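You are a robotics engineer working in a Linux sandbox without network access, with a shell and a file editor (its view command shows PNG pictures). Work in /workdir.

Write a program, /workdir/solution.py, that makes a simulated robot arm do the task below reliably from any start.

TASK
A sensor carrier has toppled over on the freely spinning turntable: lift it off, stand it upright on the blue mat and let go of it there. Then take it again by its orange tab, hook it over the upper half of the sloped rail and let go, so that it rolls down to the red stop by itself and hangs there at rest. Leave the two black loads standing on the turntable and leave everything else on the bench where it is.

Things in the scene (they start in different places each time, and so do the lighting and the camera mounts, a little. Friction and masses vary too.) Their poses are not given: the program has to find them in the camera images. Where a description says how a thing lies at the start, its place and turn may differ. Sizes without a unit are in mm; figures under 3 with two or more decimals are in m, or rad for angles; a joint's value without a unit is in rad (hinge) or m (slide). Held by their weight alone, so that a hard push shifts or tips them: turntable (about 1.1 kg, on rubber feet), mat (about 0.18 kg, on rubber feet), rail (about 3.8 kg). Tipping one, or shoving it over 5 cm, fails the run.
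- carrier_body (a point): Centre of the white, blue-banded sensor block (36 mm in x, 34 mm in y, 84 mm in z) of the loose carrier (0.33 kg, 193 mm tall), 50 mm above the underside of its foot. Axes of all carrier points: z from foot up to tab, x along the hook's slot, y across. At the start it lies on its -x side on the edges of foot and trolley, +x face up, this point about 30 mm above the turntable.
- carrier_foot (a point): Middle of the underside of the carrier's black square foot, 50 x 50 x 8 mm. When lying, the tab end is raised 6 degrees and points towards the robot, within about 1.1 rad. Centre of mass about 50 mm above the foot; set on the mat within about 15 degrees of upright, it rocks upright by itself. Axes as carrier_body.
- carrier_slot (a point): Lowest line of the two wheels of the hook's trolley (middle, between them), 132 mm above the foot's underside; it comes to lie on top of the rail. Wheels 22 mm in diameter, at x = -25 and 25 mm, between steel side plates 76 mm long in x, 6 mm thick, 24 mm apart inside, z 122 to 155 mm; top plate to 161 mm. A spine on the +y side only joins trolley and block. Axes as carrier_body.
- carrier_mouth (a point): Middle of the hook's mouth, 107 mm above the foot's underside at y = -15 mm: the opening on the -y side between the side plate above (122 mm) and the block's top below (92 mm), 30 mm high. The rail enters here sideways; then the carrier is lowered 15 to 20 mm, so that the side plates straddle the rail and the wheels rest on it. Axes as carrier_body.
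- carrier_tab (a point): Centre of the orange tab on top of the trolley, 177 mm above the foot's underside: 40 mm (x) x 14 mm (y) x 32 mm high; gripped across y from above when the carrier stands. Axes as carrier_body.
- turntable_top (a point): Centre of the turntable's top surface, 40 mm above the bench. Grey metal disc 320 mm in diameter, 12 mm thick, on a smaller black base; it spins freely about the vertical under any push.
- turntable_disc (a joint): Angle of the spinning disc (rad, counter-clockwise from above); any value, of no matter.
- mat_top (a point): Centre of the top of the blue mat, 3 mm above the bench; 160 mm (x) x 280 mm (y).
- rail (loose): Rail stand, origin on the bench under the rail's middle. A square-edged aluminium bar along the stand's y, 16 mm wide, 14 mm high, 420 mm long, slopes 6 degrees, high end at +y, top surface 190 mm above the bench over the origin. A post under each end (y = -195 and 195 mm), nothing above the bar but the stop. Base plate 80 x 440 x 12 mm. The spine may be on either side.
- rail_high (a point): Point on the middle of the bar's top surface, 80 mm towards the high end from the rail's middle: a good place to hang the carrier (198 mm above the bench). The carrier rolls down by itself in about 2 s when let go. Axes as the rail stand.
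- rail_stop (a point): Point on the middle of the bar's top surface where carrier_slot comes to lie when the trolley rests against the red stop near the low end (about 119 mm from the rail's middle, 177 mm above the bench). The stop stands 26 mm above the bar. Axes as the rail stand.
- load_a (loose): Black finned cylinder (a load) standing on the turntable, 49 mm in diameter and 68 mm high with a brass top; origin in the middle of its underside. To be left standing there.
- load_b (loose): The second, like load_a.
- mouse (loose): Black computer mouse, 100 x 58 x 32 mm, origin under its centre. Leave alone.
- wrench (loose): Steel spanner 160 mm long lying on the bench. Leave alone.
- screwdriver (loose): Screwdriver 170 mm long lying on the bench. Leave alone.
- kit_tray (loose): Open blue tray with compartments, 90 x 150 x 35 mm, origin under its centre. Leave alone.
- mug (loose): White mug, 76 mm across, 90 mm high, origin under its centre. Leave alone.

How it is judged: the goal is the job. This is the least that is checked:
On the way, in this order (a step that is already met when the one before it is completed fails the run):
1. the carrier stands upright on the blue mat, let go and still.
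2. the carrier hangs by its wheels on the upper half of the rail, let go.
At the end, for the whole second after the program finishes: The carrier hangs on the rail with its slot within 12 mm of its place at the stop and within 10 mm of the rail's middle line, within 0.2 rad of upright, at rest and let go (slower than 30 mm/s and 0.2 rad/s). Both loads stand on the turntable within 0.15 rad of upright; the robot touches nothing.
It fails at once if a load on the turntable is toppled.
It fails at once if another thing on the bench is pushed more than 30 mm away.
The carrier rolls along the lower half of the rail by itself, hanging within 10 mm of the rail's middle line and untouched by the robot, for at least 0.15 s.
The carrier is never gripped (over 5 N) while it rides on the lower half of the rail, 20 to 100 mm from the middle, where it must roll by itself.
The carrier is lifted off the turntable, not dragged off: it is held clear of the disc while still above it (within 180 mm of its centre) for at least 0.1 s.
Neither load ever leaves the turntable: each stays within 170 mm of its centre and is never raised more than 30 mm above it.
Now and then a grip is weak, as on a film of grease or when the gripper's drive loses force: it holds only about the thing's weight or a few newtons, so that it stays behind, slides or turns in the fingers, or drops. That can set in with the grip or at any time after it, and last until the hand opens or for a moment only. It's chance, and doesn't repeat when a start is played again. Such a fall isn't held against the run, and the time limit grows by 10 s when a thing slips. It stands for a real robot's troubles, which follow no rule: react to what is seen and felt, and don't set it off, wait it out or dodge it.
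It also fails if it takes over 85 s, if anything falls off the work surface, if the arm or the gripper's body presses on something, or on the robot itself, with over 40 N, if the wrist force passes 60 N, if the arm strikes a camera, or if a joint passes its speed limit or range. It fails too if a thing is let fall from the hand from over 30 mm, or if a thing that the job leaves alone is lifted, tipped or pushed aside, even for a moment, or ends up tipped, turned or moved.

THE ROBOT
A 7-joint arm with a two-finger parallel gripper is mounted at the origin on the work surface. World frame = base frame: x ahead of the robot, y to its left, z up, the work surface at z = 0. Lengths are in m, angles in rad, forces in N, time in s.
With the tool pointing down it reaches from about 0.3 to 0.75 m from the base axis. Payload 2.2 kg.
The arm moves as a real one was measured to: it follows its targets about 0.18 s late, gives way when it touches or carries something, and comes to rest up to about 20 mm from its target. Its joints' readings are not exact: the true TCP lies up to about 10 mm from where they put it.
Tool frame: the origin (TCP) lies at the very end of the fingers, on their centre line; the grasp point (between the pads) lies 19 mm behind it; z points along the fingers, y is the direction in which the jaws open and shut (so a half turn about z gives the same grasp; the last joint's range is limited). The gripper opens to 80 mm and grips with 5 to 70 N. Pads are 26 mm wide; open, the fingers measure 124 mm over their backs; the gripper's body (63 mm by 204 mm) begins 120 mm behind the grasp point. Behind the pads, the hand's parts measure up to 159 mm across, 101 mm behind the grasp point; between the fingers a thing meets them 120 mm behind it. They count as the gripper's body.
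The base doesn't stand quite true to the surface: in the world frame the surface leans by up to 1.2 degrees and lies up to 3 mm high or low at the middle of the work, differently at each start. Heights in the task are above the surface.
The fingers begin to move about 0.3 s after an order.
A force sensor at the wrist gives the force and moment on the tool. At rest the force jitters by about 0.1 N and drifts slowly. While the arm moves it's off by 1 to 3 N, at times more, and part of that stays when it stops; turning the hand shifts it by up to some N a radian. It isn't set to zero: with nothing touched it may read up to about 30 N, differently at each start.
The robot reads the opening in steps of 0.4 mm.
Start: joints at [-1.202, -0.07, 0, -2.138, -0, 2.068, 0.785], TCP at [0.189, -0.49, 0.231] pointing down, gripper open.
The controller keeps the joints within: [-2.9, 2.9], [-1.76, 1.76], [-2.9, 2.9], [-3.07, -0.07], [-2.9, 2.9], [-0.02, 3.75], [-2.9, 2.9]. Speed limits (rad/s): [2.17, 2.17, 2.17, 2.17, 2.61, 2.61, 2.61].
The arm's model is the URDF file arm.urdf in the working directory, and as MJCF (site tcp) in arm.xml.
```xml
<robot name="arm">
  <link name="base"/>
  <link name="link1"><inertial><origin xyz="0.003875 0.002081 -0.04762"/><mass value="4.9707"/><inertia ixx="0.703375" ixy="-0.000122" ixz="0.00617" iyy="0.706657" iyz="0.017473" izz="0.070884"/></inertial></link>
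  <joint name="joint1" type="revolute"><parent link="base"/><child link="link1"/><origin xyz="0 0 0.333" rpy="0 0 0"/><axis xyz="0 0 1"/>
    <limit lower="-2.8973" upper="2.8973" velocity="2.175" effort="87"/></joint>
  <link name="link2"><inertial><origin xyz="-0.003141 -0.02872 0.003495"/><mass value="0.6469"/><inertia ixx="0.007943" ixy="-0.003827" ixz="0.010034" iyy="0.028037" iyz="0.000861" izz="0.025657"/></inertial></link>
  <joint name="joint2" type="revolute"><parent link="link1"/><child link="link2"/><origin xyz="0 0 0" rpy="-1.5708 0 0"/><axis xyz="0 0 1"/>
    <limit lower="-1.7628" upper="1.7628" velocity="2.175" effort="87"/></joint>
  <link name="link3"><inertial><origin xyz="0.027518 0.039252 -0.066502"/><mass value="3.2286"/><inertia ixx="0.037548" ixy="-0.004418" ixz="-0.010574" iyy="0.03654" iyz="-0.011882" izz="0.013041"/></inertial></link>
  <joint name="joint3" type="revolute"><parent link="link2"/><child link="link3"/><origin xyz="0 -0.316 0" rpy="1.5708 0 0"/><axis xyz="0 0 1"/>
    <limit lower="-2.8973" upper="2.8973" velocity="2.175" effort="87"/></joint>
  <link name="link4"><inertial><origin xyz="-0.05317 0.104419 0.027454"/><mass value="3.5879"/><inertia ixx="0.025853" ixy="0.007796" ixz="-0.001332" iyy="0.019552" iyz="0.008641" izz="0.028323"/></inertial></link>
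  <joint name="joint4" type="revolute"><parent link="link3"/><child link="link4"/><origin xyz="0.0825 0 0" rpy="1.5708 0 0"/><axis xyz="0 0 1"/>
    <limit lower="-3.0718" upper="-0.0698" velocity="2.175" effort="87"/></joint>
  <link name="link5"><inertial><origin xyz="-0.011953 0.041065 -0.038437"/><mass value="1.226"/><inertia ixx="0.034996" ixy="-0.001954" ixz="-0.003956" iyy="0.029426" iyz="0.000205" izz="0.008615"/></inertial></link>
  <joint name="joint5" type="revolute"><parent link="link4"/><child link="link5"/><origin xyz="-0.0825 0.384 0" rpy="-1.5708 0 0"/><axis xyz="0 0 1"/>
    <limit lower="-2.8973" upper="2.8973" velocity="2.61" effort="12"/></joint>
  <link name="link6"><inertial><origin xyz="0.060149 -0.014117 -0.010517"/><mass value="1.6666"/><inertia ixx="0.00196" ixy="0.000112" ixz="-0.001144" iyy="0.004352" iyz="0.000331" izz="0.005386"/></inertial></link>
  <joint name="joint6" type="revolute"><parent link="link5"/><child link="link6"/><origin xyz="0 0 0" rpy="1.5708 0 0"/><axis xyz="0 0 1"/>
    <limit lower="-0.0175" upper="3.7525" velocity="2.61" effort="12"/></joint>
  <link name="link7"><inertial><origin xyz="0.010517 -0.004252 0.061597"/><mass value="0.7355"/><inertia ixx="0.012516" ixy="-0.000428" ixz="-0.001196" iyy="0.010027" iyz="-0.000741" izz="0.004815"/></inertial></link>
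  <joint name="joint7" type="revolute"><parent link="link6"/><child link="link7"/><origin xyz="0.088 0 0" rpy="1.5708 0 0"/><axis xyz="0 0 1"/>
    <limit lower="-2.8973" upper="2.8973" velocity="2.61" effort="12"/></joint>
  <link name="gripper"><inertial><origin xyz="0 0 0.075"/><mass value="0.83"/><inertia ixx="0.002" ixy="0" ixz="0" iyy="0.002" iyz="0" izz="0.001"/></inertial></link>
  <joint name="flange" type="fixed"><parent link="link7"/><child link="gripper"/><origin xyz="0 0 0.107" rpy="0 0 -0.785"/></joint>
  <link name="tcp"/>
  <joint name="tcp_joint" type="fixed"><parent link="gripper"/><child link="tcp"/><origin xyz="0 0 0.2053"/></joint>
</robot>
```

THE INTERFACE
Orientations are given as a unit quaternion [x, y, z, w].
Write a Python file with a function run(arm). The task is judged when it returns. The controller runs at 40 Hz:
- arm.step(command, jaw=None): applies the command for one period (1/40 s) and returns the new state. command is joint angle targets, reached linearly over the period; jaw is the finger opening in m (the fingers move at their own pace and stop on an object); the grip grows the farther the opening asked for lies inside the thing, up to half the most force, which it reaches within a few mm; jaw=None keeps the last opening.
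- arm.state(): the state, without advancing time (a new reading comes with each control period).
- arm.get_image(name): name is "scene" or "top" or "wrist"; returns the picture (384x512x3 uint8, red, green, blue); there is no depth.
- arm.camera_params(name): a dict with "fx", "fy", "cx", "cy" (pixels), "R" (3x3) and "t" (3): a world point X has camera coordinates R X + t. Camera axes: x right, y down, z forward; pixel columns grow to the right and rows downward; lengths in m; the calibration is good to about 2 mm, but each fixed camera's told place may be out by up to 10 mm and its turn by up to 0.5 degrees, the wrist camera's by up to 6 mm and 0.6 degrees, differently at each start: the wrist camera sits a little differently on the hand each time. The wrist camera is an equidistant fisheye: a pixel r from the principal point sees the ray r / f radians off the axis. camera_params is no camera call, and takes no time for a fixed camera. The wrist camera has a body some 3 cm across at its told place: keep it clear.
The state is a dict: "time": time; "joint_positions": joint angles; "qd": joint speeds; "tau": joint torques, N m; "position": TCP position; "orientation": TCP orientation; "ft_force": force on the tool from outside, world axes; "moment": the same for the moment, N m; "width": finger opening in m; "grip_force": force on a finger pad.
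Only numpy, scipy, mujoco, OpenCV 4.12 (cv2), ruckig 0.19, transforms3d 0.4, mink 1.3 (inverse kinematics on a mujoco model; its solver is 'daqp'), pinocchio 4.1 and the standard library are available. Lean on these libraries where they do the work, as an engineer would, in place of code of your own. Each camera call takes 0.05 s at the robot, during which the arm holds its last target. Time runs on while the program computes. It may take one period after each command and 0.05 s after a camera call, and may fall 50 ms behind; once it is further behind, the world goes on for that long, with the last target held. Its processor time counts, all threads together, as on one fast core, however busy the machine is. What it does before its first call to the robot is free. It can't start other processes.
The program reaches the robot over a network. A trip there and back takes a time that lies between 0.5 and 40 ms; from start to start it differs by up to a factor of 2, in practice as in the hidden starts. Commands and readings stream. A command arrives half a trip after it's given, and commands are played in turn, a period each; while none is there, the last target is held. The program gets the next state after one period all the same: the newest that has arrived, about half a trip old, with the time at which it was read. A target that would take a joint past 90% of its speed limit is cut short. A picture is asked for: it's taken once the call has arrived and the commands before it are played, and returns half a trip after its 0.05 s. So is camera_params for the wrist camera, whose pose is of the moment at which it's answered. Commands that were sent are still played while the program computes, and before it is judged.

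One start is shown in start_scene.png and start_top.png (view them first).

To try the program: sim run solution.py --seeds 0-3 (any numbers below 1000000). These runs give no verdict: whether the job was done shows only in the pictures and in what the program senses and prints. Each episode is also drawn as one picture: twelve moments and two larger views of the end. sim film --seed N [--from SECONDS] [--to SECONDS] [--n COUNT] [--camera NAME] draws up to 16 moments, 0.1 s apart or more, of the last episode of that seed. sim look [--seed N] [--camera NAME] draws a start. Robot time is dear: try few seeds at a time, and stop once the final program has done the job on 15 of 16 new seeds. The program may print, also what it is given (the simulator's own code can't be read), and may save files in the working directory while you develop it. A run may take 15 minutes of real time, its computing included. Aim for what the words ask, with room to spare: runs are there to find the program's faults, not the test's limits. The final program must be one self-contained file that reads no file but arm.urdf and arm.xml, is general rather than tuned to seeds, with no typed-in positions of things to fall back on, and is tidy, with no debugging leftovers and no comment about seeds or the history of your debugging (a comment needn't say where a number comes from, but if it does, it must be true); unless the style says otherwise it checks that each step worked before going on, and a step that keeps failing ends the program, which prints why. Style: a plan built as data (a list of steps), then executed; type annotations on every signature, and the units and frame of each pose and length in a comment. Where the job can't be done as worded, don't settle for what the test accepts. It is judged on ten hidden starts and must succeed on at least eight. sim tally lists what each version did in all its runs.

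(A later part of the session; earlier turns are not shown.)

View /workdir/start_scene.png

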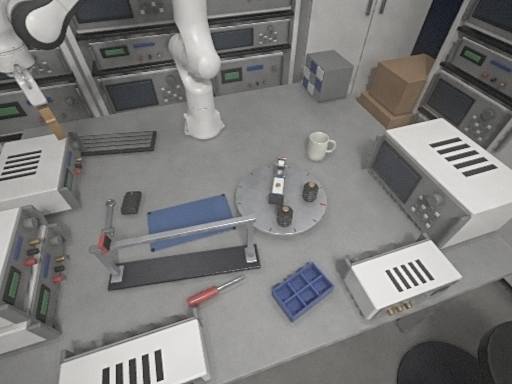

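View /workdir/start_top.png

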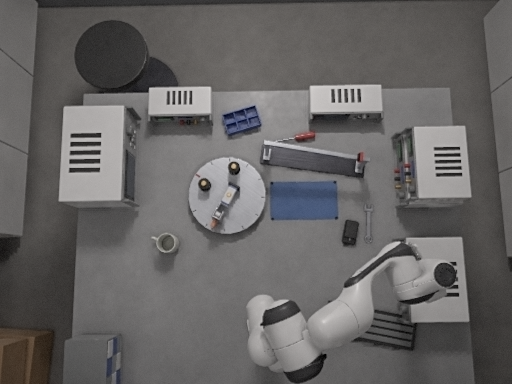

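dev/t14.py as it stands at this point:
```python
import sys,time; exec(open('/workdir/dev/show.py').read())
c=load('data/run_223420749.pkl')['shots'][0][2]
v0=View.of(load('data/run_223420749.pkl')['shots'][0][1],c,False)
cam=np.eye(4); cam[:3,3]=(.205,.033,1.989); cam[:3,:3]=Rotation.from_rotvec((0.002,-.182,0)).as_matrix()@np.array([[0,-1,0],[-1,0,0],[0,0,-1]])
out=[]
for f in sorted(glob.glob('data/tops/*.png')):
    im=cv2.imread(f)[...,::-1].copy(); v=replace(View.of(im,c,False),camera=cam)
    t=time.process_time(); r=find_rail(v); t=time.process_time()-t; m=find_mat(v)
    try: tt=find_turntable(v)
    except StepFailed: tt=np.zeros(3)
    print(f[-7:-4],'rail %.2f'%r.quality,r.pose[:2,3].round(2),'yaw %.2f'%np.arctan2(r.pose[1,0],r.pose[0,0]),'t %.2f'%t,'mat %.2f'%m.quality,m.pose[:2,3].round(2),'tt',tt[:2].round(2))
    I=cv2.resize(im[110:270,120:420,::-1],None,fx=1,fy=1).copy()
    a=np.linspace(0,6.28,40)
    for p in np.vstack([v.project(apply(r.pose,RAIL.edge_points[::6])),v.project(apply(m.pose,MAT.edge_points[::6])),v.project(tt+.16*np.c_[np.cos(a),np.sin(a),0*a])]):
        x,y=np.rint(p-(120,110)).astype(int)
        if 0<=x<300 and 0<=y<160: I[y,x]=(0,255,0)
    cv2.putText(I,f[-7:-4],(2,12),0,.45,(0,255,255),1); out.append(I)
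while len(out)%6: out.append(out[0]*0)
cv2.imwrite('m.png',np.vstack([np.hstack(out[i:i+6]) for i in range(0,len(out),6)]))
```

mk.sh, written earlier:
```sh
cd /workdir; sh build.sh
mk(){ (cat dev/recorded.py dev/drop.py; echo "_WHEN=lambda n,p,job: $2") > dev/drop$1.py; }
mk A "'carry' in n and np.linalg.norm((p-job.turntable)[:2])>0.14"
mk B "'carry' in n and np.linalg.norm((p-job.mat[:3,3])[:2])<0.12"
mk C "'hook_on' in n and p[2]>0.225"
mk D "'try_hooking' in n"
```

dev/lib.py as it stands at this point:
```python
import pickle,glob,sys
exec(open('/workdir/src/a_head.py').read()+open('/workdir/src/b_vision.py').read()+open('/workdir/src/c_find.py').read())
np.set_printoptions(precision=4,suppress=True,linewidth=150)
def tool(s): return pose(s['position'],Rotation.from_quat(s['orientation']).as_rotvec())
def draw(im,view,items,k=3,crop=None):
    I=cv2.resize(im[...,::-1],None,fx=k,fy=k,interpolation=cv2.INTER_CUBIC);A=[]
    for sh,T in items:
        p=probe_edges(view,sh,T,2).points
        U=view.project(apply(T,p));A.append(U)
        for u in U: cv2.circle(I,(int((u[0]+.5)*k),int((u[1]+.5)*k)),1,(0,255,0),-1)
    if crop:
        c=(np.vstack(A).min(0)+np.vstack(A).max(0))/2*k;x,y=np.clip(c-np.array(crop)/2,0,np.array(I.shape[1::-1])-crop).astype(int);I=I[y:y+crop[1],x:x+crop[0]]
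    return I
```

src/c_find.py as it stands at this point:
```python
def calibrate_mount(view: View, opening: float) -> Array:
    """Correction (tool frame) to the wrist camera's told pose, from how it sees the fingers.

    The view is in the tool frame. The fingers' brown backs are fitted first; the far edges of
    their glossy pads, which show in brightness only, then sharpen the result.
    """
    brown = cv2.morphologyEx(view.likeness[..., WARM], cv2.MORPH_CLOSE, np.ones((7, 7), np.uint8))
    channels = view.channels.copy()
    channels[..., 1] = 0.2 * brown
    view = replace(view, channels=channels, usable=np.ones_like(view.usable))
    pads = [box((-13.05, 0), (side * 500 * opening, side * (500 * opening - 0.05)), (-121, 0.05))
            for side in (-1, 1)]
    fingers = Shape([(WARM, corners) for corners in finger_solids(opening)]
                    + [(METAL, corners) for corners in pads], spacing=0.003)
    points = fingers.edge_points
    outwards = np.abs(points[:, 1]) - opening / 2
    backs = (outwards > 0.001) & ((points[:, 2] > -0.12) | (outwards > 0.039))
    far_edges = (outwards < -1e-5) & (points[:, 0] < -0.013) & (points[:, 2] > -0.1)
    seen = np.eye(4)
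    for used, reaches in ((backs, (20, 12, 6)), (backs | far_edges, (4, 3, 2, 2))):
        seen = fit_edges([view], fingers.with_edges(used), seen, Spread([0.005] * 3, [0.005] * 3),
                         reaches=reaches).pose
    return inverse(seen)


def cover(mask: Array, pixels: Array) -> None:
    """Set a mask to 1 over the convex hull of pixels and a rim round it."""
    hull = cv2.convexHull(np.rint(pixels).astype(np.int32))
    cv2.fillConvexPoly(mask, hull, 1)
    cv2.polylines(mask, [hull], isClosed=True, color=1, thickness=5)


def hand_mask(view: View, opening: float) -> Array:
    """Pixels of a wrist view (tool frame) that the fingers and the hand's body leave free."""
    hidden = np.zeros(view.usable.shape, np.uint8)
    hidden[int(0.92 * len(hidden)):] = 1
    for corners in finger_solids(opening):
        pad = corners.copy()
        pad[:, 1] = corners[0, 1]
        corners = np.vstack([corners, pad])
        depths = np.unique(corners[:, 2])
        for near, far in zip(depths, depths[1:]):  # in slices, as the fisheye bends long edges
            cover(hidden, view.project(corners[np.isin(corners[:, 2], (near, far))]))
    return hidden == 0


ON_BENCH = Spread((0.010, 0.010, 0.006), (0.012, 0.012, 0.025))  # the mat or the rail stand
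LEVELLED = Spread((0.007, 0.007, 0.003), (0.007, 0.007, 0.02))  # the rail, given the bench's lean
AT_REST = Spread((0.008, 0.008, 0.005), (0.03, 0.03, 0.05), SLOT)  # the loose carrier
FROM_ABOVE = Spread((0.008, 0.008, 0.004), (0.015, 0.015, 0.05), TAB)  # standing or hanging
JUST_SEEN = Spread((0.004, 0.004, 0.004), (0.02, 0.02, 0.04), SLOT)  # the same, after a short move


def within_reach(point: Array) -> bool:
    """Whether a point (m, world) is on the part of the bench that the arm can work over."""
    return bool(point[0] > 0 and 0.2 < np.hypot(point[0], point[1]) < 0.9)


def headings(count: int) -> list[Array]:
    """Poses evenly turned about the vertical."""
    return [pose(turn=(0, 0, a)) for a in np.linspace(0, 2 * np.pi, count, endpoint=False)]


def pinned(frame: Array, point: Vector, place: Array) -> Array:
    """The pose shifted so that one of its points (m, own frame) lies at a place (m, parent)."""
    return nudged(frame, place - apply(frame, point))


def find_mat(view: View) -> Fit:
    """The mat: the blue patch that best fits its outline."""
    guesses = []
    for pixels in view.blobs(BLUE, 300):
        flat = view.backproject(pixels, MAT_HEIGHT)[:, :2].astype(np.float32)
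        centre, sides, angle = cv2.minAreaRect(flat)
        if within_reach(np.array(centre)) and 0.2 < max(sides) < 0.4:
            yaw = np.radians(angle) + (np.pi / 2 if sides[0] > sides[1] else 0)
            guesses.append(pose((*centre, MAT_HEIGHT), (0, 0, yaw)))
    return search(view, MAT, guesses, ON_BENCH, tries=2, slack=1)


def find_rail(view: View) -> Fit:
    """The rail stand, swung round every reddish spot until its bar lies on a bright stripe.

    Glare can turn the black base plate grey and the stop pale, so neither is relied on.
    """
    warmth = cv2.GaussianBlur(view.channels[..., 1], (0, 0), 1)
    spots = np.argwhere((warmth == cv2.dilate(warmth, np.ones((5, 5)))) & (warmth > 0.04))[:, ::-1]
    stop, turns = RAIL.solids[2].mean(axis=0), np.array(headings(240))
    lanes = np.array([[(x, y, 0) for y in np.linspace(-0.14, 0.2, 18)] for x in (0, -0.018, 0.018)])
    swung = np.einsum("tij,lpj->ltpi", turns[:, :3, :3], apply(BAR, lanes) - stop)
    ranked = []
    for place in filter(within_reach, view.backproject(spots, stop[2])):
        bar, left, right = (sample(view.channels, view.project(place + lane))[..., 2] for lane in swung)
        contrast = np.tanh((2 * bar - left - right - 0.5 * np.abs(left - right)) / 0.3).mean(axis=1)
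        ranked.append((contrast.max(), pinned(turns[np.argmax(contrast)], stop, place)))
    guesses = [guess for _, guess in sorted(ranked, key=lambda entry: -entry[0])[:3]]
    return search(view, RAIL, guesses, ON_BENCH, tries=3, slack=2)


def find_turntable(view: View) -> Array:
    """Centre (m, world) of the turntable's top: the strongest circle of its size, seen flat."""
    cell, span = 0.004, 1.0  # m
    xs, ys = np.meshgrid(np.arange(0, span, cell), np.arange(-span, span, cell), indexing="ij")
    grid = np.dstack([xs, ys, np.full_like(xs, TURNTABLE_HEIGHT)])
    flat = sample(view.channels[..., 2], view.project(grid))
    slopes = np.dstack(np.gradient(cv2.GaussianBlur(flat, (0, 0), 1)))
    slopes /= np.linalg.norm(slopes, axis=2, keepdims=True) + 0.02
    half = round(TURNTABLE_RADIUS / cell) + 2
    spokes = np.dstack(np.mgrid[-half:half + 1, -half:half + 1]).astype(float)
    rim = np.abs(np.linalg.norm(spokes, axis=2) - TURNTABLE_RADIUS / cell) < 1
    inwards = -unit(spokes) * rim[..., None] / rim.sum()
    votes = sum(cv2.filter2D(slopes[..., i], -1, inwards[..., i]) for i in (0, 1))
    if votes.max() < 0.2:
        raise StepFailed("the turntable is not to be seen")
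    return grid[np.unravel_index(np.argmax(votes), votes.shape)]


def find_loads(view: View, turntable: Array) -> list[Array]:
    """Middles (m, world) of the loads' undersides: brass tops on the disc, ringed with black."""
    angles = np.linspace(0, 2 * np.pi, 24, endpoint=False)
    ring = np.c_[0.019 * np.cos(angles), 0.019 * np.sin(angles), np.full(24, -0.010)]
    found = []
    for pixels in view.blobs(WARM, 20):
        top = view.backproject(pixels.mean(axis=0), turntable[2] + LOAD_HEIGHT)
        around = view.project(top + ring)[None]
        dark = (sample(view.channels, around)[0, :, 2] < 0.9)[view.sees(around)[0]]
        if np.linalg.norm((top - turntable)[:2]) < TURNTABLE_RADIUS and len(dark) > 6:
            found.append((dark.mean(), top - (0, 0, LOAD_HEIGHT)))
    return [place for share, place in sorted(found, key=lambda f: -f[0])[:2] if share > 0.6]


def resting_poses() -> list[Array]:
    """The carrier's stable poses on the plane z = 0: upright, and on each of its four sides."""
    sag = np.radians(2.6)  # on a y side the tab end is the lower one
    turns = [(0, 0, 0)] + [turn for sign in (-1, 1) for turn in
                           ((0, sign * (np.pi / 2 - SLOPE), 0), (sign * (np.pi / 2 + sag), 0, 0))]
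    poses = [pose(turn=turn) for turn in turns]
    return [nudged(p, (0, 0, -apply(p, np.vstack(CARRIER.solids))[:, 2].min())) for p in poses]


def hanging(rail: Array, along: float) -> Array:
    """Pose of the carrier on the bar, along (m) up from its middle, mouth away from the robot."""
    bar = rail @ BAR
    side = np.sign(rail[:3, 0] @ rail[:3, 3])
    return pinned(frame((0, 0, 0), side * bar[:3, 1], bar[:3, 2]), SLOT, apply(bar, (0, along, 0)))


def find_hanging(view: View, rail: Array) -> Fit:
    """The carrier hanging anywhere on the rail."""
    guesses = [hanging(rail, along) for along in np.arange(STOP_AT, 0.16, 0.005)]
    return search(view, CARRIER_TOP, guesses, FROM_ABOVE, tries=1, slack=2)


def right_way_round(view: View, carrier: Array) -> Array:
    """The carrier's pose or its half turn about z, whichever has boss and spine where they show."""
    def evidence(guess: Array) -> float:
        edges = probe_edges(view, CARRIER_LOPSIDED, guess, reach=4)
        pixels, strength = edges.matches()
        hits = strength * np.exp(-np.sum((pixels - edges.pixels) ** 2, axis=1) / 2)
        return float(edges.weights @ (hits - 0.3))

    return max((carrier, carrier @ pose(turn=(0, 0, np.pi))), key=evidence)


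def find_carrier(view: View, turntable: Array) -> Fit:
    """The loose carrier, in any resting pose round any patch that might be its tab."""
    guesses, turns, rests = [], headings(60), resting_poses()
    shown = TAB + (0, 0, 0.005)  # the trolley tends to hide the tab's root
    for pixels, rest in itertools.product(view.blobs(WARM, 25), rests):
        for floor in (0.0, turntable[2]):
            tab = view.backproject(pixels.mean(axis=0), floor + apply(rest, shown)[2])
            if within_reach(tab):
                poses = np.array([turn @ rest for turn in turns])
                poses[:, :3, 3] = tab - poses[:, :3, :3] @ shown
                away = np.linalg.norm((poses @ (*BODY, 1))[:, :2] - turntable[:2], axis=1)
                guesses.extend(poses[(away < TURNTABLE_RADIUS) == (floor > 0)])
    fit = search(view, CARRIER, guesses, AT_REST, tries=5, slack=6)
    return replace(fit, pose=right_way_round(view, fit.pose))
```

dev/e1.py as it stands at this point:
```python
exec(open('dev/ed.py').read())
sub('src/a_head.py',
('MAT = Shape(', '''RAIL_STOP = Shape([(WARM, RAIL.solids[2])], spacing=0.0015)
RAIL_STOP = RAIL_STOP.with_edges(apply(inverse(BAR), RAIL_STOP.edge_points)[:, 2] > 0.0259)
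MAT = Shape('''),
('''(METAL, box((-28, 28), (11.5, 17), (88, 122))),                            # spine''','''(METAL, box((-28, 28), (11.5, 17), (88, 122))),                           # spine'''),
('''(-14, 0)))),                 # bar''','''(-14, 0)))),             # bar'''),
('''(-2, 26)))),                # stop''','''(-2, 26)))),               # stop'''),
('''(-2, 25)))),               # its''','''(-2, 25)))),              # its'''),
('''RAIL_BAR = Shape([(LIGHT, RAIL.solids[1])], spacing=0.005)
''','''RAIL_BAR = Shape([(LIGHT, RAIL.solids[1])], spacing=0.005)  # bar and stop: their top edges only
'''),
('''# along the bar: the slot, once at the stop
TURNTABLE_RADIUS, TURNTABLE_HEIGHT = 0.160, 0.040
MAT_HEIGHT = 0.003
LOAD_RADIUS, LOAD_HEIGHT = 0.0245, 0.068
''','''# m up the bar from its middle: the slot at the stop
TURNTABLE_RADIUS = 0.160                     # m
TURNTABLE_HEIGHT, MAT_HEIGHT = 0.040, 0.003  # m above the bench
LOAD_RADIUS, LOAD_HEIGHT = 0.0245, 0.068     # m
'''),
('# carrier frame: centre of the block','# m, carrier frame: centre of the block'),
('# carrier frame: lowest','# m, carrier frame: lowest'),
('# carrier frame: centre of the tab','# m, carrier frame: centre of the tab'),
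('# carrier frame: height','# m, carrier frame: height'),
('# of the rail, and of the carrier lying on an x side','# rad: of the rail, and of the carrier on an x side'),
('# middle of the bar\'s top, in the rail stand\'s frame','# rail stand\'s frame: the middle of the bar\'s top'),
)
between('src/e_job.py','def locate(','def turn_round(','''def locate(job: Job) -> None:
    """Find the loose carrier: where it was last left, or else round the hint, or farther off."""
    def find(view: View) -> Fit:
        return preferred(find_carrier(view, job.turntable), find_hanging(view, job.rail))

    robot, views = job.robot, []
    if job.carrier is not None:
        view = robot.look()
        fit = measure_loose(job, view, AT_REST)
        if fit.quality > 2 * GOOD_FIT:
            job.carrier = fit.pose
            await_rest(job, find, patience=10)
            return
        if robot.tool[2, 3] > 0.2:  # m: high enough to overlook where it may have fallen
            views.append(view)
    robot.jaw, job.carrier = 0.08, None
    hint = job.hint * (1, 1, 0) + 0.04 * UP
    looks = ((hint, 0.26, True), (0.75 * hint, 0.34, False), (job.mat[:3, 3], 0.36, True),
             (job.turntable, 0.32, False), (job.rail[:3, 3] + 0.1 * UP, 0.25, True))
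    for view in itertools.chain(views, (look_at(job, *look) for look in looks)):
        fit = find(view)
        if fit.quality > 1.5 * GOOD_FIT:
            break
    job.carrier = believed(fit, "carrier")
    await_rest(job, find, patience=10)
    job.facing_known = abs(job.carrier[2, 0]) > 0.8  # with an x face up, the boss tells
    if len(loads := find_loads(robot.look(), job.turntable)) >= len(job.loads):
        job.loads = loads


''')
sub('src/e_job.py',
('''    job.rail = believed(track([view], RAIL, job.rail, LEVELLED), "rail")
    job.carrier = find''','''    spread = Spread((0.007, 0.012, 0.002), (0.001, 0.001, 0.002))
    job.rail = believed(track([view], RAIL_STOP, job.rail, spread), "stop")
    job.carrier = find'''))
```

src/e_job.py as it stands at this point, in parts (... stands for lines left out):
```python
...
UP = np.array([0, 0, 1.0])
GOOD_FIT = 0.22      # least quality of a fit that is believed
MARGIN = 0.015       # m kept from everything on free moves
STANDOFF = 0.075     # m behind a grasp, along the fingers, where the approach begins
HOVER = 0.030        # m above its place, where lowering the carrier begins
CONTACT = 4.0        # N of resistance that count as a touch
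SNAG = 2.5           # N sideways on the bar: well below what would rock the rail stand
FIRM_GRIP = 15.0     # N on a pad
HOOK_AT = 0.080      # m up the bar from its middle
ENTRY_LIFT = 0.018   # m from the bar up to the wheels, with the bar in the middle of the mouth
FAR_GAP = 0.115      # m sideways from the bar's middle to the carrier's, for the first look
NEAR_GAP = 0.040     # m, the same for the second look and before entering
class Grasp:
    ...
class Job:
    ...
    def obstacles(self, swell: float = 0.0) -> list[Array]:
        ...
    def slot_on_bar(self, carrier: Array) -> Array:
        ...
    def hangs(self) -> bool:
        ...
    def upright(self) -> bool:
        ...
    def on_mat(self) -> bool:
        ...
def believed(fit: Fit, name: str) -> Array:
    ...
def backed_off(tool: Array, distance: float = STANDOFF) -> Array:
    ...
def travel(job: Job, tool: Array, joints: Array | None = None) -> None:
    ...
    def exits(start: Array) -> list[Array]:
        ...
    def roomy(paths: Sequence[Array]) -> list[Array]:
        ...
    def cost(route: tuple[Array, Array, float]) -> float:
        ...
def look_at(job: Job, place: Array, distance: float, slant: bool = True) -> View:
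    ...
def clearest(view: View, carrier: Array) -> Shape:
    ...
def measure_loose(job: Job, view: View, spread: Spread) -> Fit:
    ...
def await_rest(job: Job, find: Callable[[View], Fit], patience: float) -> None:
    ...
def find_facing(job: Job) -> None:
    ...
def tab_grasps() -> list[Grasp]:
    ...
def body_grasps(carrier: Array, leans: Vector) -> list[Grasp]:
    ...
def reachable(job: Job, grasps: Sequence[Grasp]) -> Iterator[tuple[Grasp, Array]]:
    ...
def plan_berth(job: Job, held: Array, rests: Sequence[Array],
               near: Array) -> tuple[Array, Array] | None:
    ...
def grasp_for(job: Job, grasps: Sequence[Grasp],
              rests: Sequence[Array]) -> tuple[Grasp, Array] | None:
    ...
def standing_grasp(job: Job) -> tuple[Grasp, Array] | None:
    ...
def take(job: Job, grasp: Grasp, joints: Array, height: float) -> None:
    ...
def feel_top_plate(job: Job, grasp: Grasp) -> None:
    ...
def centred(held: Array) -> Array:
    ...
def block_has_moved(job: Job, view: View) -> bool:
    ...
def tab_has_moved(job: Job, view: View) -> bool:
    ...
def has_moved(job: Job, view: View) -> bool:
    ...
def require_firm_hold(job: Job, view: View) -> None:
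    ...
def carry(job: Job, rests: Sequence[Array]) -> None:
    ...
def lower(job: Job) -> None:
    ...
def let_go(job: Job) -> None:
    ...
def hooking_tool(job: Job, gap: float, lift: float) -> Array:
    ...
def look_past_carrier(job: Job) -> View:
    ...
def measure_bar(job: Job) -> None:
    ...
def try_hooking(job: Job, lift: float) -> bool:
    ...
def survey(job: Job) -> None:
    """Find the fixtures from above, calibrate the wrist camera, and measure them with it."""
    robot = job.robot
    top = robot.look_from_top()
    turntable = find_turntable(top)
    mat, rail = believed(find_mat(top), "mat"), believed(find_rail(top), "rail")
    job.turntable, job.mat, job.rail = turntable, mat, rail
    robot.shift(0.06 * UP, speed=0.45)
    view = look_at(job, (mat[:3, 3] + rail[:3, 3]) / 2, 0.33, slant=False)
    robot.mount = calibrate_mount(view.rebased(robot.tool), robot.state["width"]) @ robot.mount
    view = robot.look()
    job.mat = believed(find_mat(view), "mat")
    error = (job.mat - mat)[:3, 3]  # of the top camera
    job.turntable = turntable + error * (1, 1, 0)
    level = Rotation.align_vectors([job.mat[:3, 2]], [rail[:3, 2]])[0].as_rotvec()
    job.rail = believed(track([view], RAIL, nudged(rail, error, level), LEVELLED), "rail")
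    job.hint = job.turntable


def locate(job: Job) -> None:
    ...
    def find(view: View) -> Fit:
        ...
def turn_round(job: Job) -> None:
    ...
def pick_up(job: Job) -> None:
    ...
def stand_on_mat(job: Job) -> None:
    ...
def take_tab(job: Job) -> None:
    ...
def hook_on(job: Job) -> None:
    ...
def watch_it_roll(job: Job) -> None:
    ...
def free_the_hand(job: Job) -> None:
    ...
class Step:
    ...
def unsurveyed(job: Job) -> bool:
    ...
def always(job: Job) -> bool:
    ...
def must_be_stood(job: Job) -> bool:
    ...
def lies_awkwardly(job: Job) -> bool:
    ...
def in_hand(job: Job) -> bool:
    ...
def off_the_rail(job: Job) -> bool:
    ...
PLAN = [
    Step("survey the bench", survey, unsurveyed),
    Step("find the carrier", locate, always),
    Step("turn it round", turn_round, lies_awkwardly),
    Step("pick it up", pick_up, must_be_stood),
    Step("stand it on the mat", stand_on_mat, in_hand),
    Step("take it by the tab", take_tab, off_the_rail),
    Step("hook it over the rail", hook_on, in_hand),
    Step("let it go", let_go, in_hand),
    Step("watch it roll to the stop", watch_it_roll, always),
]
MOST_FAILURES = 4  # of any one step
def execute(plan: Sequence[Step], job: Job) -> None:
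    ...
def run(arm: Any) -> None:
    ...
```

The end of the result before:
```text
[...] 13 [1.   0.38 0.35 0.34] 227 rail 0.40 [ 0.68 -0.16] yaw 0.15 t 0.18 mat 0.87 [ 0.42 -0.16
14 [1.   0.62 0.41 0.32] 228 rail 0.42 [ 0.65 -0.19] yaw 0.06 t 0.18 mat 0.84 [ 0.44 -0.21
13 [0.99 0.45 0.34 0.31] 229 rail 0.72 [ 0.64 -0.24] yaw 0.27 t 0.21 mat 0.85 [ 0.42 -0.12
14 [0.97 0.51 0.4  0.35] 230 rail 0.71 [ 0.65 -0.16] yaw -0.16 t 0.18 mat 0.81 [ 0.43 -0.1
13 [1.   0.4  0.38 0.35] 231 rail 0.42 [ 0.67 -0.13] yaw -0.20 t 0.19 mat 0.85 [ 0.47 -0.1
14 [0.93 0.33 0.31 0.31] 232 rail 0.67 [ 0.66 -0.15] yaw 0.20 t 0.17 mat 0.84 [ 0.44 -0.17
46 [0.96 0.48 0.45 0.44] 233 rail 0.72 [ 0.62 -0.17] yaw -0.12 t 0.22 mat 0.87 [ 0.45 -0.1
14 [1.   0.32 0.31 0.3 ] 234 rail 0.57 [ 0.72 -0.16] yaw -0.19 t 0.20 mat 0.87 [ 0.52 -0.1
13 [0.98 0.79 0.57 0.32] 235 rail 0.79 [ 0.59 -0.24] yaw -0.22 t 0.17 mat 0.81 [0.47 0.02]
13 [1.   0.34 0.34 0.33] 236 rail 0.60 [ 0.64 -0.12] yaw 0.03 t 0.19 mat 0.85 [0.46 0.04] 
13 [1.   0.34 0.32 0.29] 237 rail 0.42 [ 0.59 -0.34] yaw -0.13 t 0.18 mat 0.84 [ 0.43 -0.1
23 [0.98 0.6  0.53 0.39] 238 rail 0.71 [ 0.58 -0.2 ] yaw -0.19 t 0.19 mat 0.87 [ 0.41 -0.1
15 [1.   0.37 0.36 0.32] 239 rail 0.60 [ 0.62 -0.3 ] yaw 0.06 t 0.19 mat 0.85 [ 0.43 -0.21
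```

```bash
cd /workdir && cat > dev/e4.py <<'E'
exec(open('dev/ed.py').read())
between('src/c_find.py','def find_rail(','def find_turntable(','''def find_rail(view: View) -> Fit:
    """The rail stand, swung round the reddest spots until its bar lies on a bright stripe.

    Glare can turn the black base plate grey and the stop pale, so neither is relied on alone.
    """
    warmth = cv2.GaussianBlur(view.channels[..., 1], (0, 0), 1)
    peaks = (warmth == cv2.dilate(warmth, np.ones((5, 5)))) & (warmth > 0.04)
    spots = np.argwhere(peaks)[np.argsort(-warmth[peaks]), ::-1]
    stop, turns = RAIL.solids[2].mean(axis=0), np.array(headings(240))
    lanes = [[(x, y, 0) for y in np.linspace(-0.14, 0.2, 18)] for x in (0, -0.018, 0.018)]  # m
    swung = np.einsum("tij,lpj->ltpi", turns[:, :3, :3], apply(BAR, lanes) - stop)
    ranked = []
    for place in itertools.islice(filter(within_reach, view.backproject(spots, stop[2])), 24):
        bar, left, right = (sample(view.channels, view.project(place + lane))[..., 2]
                            for lane in swung)
        contrast = np.tanh((2 * bar - left - right - np.abs(left - right) / 2) / 0.3).mean(axis=1)
        ranked.append((contrast.max(), pinned(turns[np.argmax(contrast)], stop, place)))
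    guesses = [guess for _, guess in sorted(ranked, key=lambda entry: -entry[0])[:4]]
    return search(view, RAIL, guesses, ON_BENCH, tries=4, slack=2)


''')
sub('src/e_job.py',('''    job.mat = believed(find_mat(view), "mat")
''','''    job.mat = believed(preferred(find_mat(view), track([view], MAT, mat, ON_BENCH)), "mat")
'''))
E
python dev/e4.py; sh dev/mk.sh; for s in $(seq 240 299); do p=$(sim look --seed $s --camera top | sed 's/picture: //'); mv $p data/tops/$s.png; done; python dev/t14.py > data/tops.txt; awk '{print $3}' data/tops.txt | sort -n | head -8 | xargs; grep -o 'mat [0-9.]*' data/tops.txt | sort | head -3;  grep -o 'yaw [-0-9.]*' data/tops.txt | sort -k2 -n | sed -n '1p;$p'; python -c "
import cv2;I=cv2.imread('m.png');cv2.imwrite('m.png',I[160*7-160:])"
```

View /workdir/m.png

```text
0.35 0.36 0.38 0.38 0.38 0.38 0.39 0.40
mat 0.71
mat 0.73
mat 0.80
yaw -0.25
yaw 0.27
```

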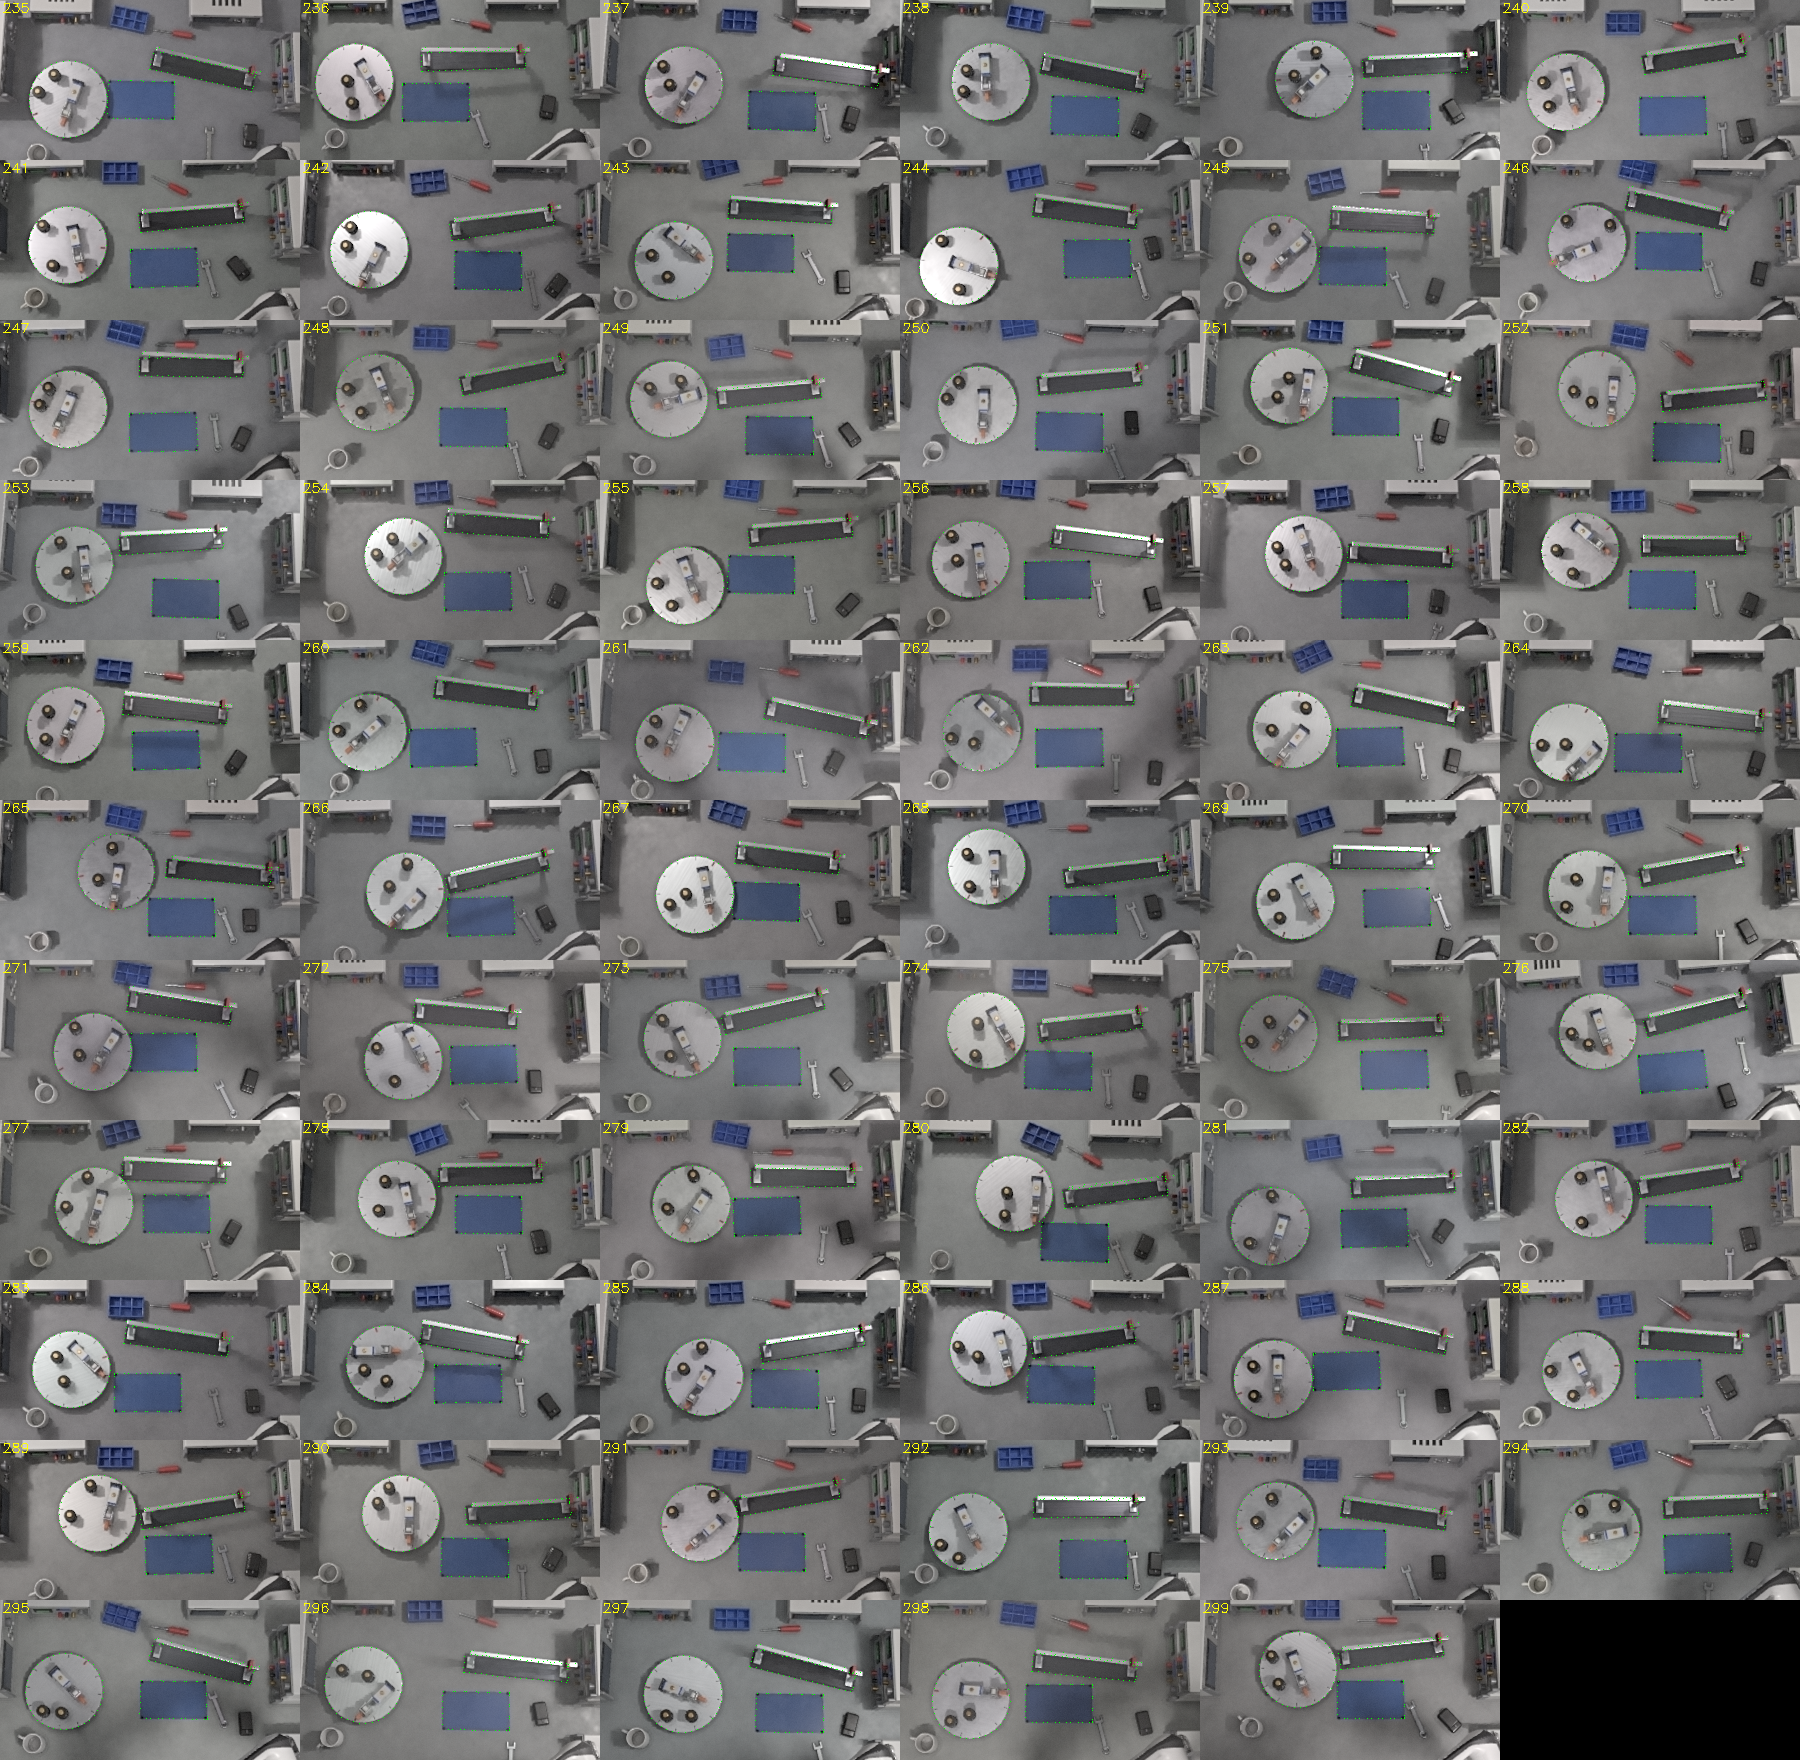

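```bash
cd /workdir && sim run dev/recorded.py --seeds 102,208,215,284
```

```text
seed 102: ran (42.97 s, 2.51 s of it while the program computed)
  peaks (forces smoothed over 0.04 s; joint_speed as a share of its limit): {'wrist_N': 4.57, 'joint_speed': 0.57}
  printed:
          survey M q=0.86 [478.3 -44.1   1.5]
          survey R q=0.33 [ 621.1 -236.9    1.1]
          survey M q=0.86 [464.7 -74.7  -3.5]
          survey M q=0.85 [-13.5 -30.3  -4.1  -3.1   0.3  -9.4]
          survey R q=0.61 [ 0.2 -1.5  1.9  2.   8.3 -2.7]
      3.5 s  done: survey the bench
          find C q=0.68 [517.2 230.3  68. ]
          find T q=0.00 [ 584.7 -370.9   44.7]
      6.6 s  done: find the carrier
          measure_loose C q=0.61 [-7.1 10.5 -0.2  7.7  3.8 12.4]
          measure_loose C q=0.59 [-0.6  0.6  0.2  4.  -0.9 -0.1]
          block_has_moved C q=0.55 [-0.4  0.  -0.1 -1.2  0.9  1.5]
     14.3 s  done: pick it up
          block_has_moved C q=0.45 [ 0.8 -0.1 -0.7 -0.9  2.1  0.4]
          touch True short by [ 0.4 -0.9 19.4]
          stand_on_mat C q=0.43 [  0.9  -1.4   1.5   3.4 -12.7   1.8]
     21.7 s  done: stand it on the mat
          measure_loose T q=0.77 [-5.2 -8.2 -3.3 -4.1 -4.4 -6.9]
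          measure_loose T q=0.78 [-0.4  0.9 -2.4 -3.8 -3.   2.3]
          touch False short by [-0.1  1.5  0.6]
          touch True short by [ 0.6  0.8 15. ]
          take E q=0.62 [ 1.8  0.   2.   0.   0.1 -0. ]
          tab q=0.66 z 1.2 pitch 0.02 first q=0.66 z 1.2
     29.2 s  done: take it by the tab
          tab q=0.70 z 0.5 pitch -0.02 first q=0.51 z 1.0
          tab q=0.78 z 0.6 pitch -0.02 first q=0.51 z 1.1
          bar [-0.6  0.3 -5. ] [-2.  0.  4.]
          touch False short by [ 0.2 -0.6  0.4]
          touch True short by [ 0.5 -1.6 12.3]
     35.8 s  done: hook it over the rail
     37.5 s  done: let it go
          watch_it_roll M q=0.35 [-1.5  6.2 -0.1 -0.  -0.  -0.1]
          watch_it_roll T q=0.53 [ 586.5 -364.9   39.8]
     41.7 s  done: watch it roll to the stop
    data/run_223941467.pkl
seed 208: ran (41.41 s, 2.6 s of it while the program computed)
  peaks (forces smoothed over 0.04 s; joint_speed as a share of its limit): {'wrist_N': 4.55, 'joint_speed': 0.57}
  printed:
          survey M q=0.86 [ 467.1 -166.6   -0.1]
          survey R q=0.61 [ 652.9 -216.5    0.2]
          survey M q=0.80 [ 470.  -182.6    1.7]
          survey M q=0.78 [  2.8 -16.    1.5  -2.5  -0.1 -15.4]
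          survey R q=0.43 [ 2.6 -2.3  0.1  0.1  3.4 -9.3]
      3.4 s  done: survey the bench
          find C q=0.72 [633.9 241.   69.3]
          find T q=0.00 [ 675.5 -337.9   48.6]
      6.5 s  done: find the carrier
          measure_loose C q=0.57 [-6.6 12.3 -0.1  9.3  5.9 17.5]
          measure_loose C q=0.56 [-0.2  0.8 -0.1  1.5 -0.6 -6.3]
          block_has_moved C q=0.57 [-1.4  0.1  0.2 -1.6  2.1  3. ]
     13.1 s  done: pick it up
          block_has_moved C q=0.47 [ 0.2 -0.1  0.2 -0.5  2.9  0.9]
          touch True short by [ 0.1 -1.4 16.5]
          stand_on_mat C q=0.45 [ 2.2 -1.4  1.1  1.2 -8.1 -5.2]
     19.7 s  done: stand it on the mat
          measure_loose T q=0.77 [ -6.   -7.2  -1.6  -2.    1.  -21.3]
          measure_loose T q=0.79 [ 0.3  0.8 -1.4 -1.4 -0.1 -5.1]
          touch False short by [0.2 1.4 0.7]
          touch True short by [ 0.6  0.6 12.8]
          take E q=0.83 [ 1.6  0.   1.5  0.   0.1 -0. ]
          tab q=0.83 z 0.4 pitch 0.00 first q=0.83 z 0.4
     27.0 s  done: take it by the tab
          tab q=0.76 z 0.3 pitch 0.00 first q=0.76 z 0.3
          tab q=0.71 z 0.1 pitch 0.01 first q=0.71 z 0.1
          bar [ 0.2  8.2 -7.2] [ 0. -0. -1.]
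          touch False short by [0.5 0.9 0.3]
          touch True short by [ 0.7 -2.2 13.9]
     34.1 s  done: hook it over the rail
     35.8 s  done: let it go
          watch_it_roll M q=0.44 [ 4.2 -1.5  0.2 -0.   0.   0.1]
          watch_it_roll T q=0.70 [ 677.9 -329.6   42.5]
     40.1 s  done: watch it roll to the stop
    data/run_223944487.pkl
seed 215: ran (39.78 s, 2.77 s of it while the program computed)
  peaks (forces smoothed over 0.04 s; joint_speed as a share of its limit): {'wrist_N': 5.06, 'joint_speed': 0.57}
  printed:
          survey M q=0.85 [469.6 -63.4   0.4]
          survey R q=0.76 [ 603.4 -288.2    1.5]
          survey M q=0.84 [469.6 -81.8   1.6]
          survey M q=0.83 [ -0.  -18.3   0.6  -3.8   2.7  -6.5]
          survey R q=0.49 [-0.7 -2.7  0.3 -0.2  0.5  0.4]
      3.4 s  done: survey the bench
          find C q=0.47 [645.8 292.   59.3]
          find T q=0.00 [ 581.9 -411.4   50.1]
      6.4 s  done: find the carrier
          measure_loose C q=0.67 [ -5.8   1.6  -1.9 -15.1   8.2  -3.9]
          measure_loose C q=0.64 [-0.2  1.3  1.  -0.3  4.  -1.4]
          block_has_moved C q=0.53 [ 0.9 -0.4  0.4 -0.4  1.3 -1.1]
     12.7 s  done: pick it up
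          block_has_moved C q=0.59 [ 0.2 -0.2  0.   0.1 -0.7 -0.8]
          touch True short by [ 0.3 -0.5 19.9]
          stand_on_mat C q=0.58 [ 3.4  0.3  1.8 -3.4  4.2 -1.5]
     18.6 s  done: stand it on the mat
          measure_loose T q=0.69 [ -4.9  -5.6  -1.6  -2.    2.5 -10.3]
          measure_loose T q=0.70 [-0.   1.4 -3.8 -2.9  6.7 -0.2]
          touch False short by [-0.   1.4  0.3]
          touch True short by [ 0.6  0.9 14.3]
          take E q=0.77 [ 1.9  0.   1.2  0.   0.3 -0. ]
          tab q=0.75 z 1.8 pitch 0.02 first q=0.75 z 1.8
     26.2 s  done: take it by the tab
          tab q=0.78 z 1.7 pitch 0.02 first q=0.78 z 1.7
          tab q=0.78 z 1.5 pitch 0.02 first q=0.78 z 1.5
          bar [ 6.9  6.2 -5.1] [-1.  0.  2.]
          touch False short by [ 0.2 -0.5  0.4]
          touch True short by [ 0.2 -1.6 13.2]
     32.5 s  done: hook it over the rail
     34.2 s  done: let it go
          watch_it_roll M q=0.50 [-0.5  1.9 -0.  -0.  -0.  -0. ]
          watch_it_roll T q=0.70 [ 590.8 -400.8   47.2]
     38.5 s  done: watch it roll to the stop
    data/run_223938609.pkl
seed 284: ran (48.81 s, 3.09 s of it while the program computed)
  peaks (forces smoothed over 0.04 s; joint_speed as a share of its limit): {'wrist_N': 5.25, 'joint_speed': 0.58}
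  printed:
          survey M q=0.87 [453.7 -88.8   2.3]
          survey R q=0.42 [ 624.3 -108.7    1.9]
          survey M q=0.86 [458.9 -96.9   4. ]
          survey M q=0.86 [  5.2  -8.1   1.3  -2.7  -0.8 -21.5]
          survey R q=0.50 [ 1.1 -5.2  0.2  0.8  3.9 -7.7]
      3.4 s  done: survey the bench
          find C q=0.59 [594.3 380.3  58.6]
          find T q=0.10 [646.2  13.2  72.5]
      6.5 s  done: find the carrier
          measure_loose C q=0.66 [ -5.2   2.1  -1.  -12.9   7.2   7.9]
          measure_loose C q=0.53 [ 0.2  1.4 -0.3  1.4  1.9 -0.6]
          block_has_moved C q=0.55 [ 0.8 -0.2  0.3  0.3  4.2 -1. ]
     13.4 s  done: pick it up
          block_has_moved C q=0.56 [ 0.8 -0.2 -0.3 -1.2  5.6  1. ]
          touch True short by [ 0.1  0.7 18. ]
          stand_on_mat C q=0.48 [  0.8  -0.9   1.1  -4.4 -23.9  -4.9]
     19.8 s  done: stand it on the mat
          measure_loose T q=0.79 [ -5.7  -3.7  -1.5  -2.4  -6.1 -12.5]
          measure_loose T q=0.77 [-0.3  1.3 -1.  -3.2 -7.7  4.6]
          touch False short by [-0.1  1.2  0.3]
          touch True short by [ 0.5  0.6 11.8]
          take E q=0.76 [1.8 0.  1.7 0.  0.2 0. ]
     27.3 s  FAILED: take it by the tab: the carrier slipped out of the fingers
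          measure_loose T q=0.80 [-0.3 -2.6  0.  -2.8 -5.6 -5.6]
     29.9 s  done: find the carrier
          measure_loose T q=0.73 [ 0.1  2.  -1.9 -2.7 -5.6  3.5]
          measure_loose T q=0.68 [ -0.7   1.7  -1.2  -2.6 -10.2   5.8]
          touch False short by [-0.2 -0.7  0.3]
          touch True short by [ 0.4 -0.5 16.2]
          take E q=0.75 [ 1.6  0.   1.6 -0.   0.1  0. ]
          tab q=0.75 z 1.2 pitch 0.00 first q=0.75 z 1.2
     35.6 s  done: take it by the tab
          tab q=0.66 z 0.7 pitch 0.00 first q=0.66 z 0.7
          tab q=0.64 z 1.3 pitch 0.00 first q=0.64 z 1.3
          bar [ 1.7 -0.2 -5.1] [-2. -0.  5.]
          touch False short by [0.5 0.5 0.4]
          touch True short by [-0.1 -3.3 13.5]
     41.8 s  done: hook it over the rail
     43.5 s  done: let it go
          watch_it_roll M q=0.56 [-1.2  9.8 -0.1 -0.  -0.  -0. ]
          watch_it_roll T q=0.73 [ 617.3 -214.    44.9]
     47.5 s  done: watch it roll to the stop
    data/run_223960555.pkl
seed 102 drawn, picture: /workdir/pics/film_29_102.png
seed 208 drawn, picture: /workdir/pics/film_29_208.png
seed 215 drawn, picture: /workdir/pics/film_29_215.png
seed 284 drawn, picture: /workdir/pics/film_29_284.png
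4 run
```

View /workdir/pics/film_29_284.png

```bash
cd /workdir && sim run solution.py --seeds 300-303
```

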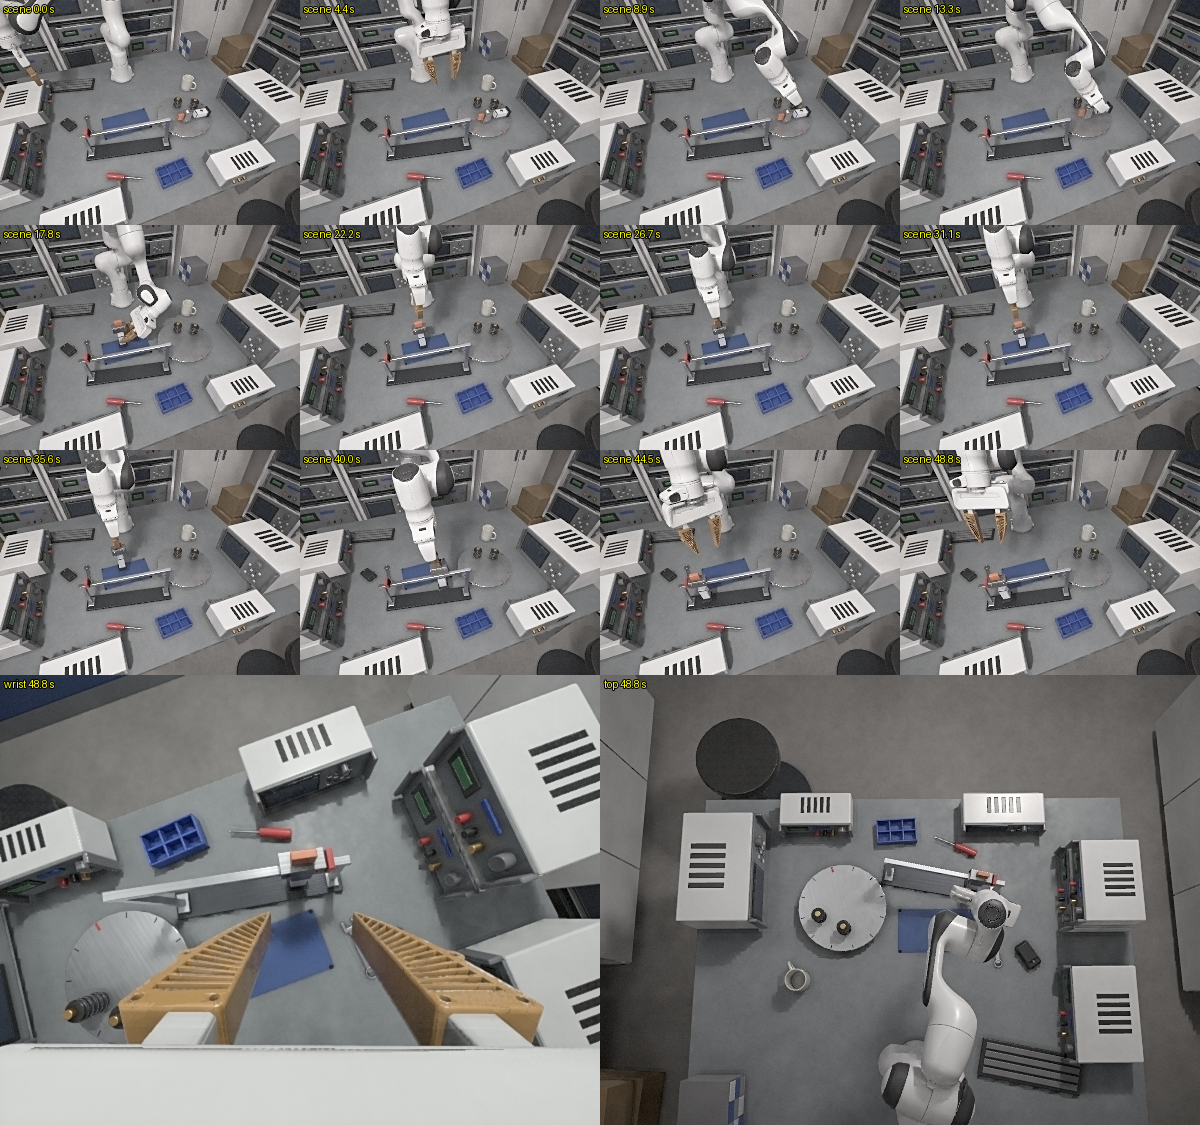

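```text
seed 300: ran (38.9 s, 2.46 s of it while the program computed)
  peaks (forces smoothed over 0.04 s; joint_speed as a share of its limit): {'wrist_N': 4.73, 'joint_speed': 0.57}
  printed:
      3.4 s  done: survey the bench
      6.3 s  done: find the carrier
     12.2 s  done: pick it up
     17.8 s  done: stand it on the mat
     25.3 s  done: take it by the tab
     31.6 s  done: hook it over the rail
     33.3 s  done: let it go
     37.6 s  done: watch it roll to the stop
seed 301: ran (54.83 s, 4.04 s of it while the program computed)
  peaks (forces smoothed over 0.04 s; joint_speed as a share of its limit): {'wrist_N': 5.6, 'joint_speed': 0.57}
  printed:
      3.5 s  done: survey the bench
      6.6 s  done: find the carrier
     12.6 s  done: pick it up
     19.9 s  done: stand it on the mat
     27.5 s  done: take it by the tab
     30.1 s  FAILED: hook it over the rail: the carrier in the hand is not to be seen (fit quality 0.20)
     35.8 s  done: find the carrier
     41.1 s  done: take it by the tab
     47.5 s  done: hook it over the rail
     49.2 s  done: let it go
     53.5 s  done: watch it roll to the stop
seed 302: ran (40.14 s, 2.66 s of it while the program computed)
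  peaks (forces smoothed over 0.04 s; joint_speed as a share of its limit): {'wrist_N': 4.3, 'joint_speed': 0.57}
  printed:
      3.4 s  done: survey the bench
      6.4 s  done: find the carrier
     12.6 s  done: pick it up
     19.4 s  done: stand it on the mat
     26.9 s  done: take it by the tab
     33.0 s  done: hook it over the rail
     34.7 s  done: let it go
     38.8 s  done: watch it roll to the stop
seed 303: ran (39.41 s, 2.34 s of it while the program computed)
  peaks (forces smoothed over 0.04 s; joint_speed as a share of its limit): {'wrist_N': 4.91, 'joint_speed': 0.57}
  printed:
      3.3 s  done: survey the bench
      6.3 s  done: find the carrier
     12.4 s  done: pick it up
     18.2 s  done: stand it on the mat
     25.7 s  done: take it by the tab
     32.2 s  done: hook it over the rail
     33.9 s  done: let it go
     38.1 s  done: watch it roll to the stop
seed 300 drawn, picture: /workdir/pics/film_33_300.png
seed 301 drawn, picture: /workdir/pics/film_33_301.png
seed 302 drawn, picture: /workdir/pics/film_33_302.png
seed 303 drawn, picture: /workdir/pics/film_33_303.png
4 run
```

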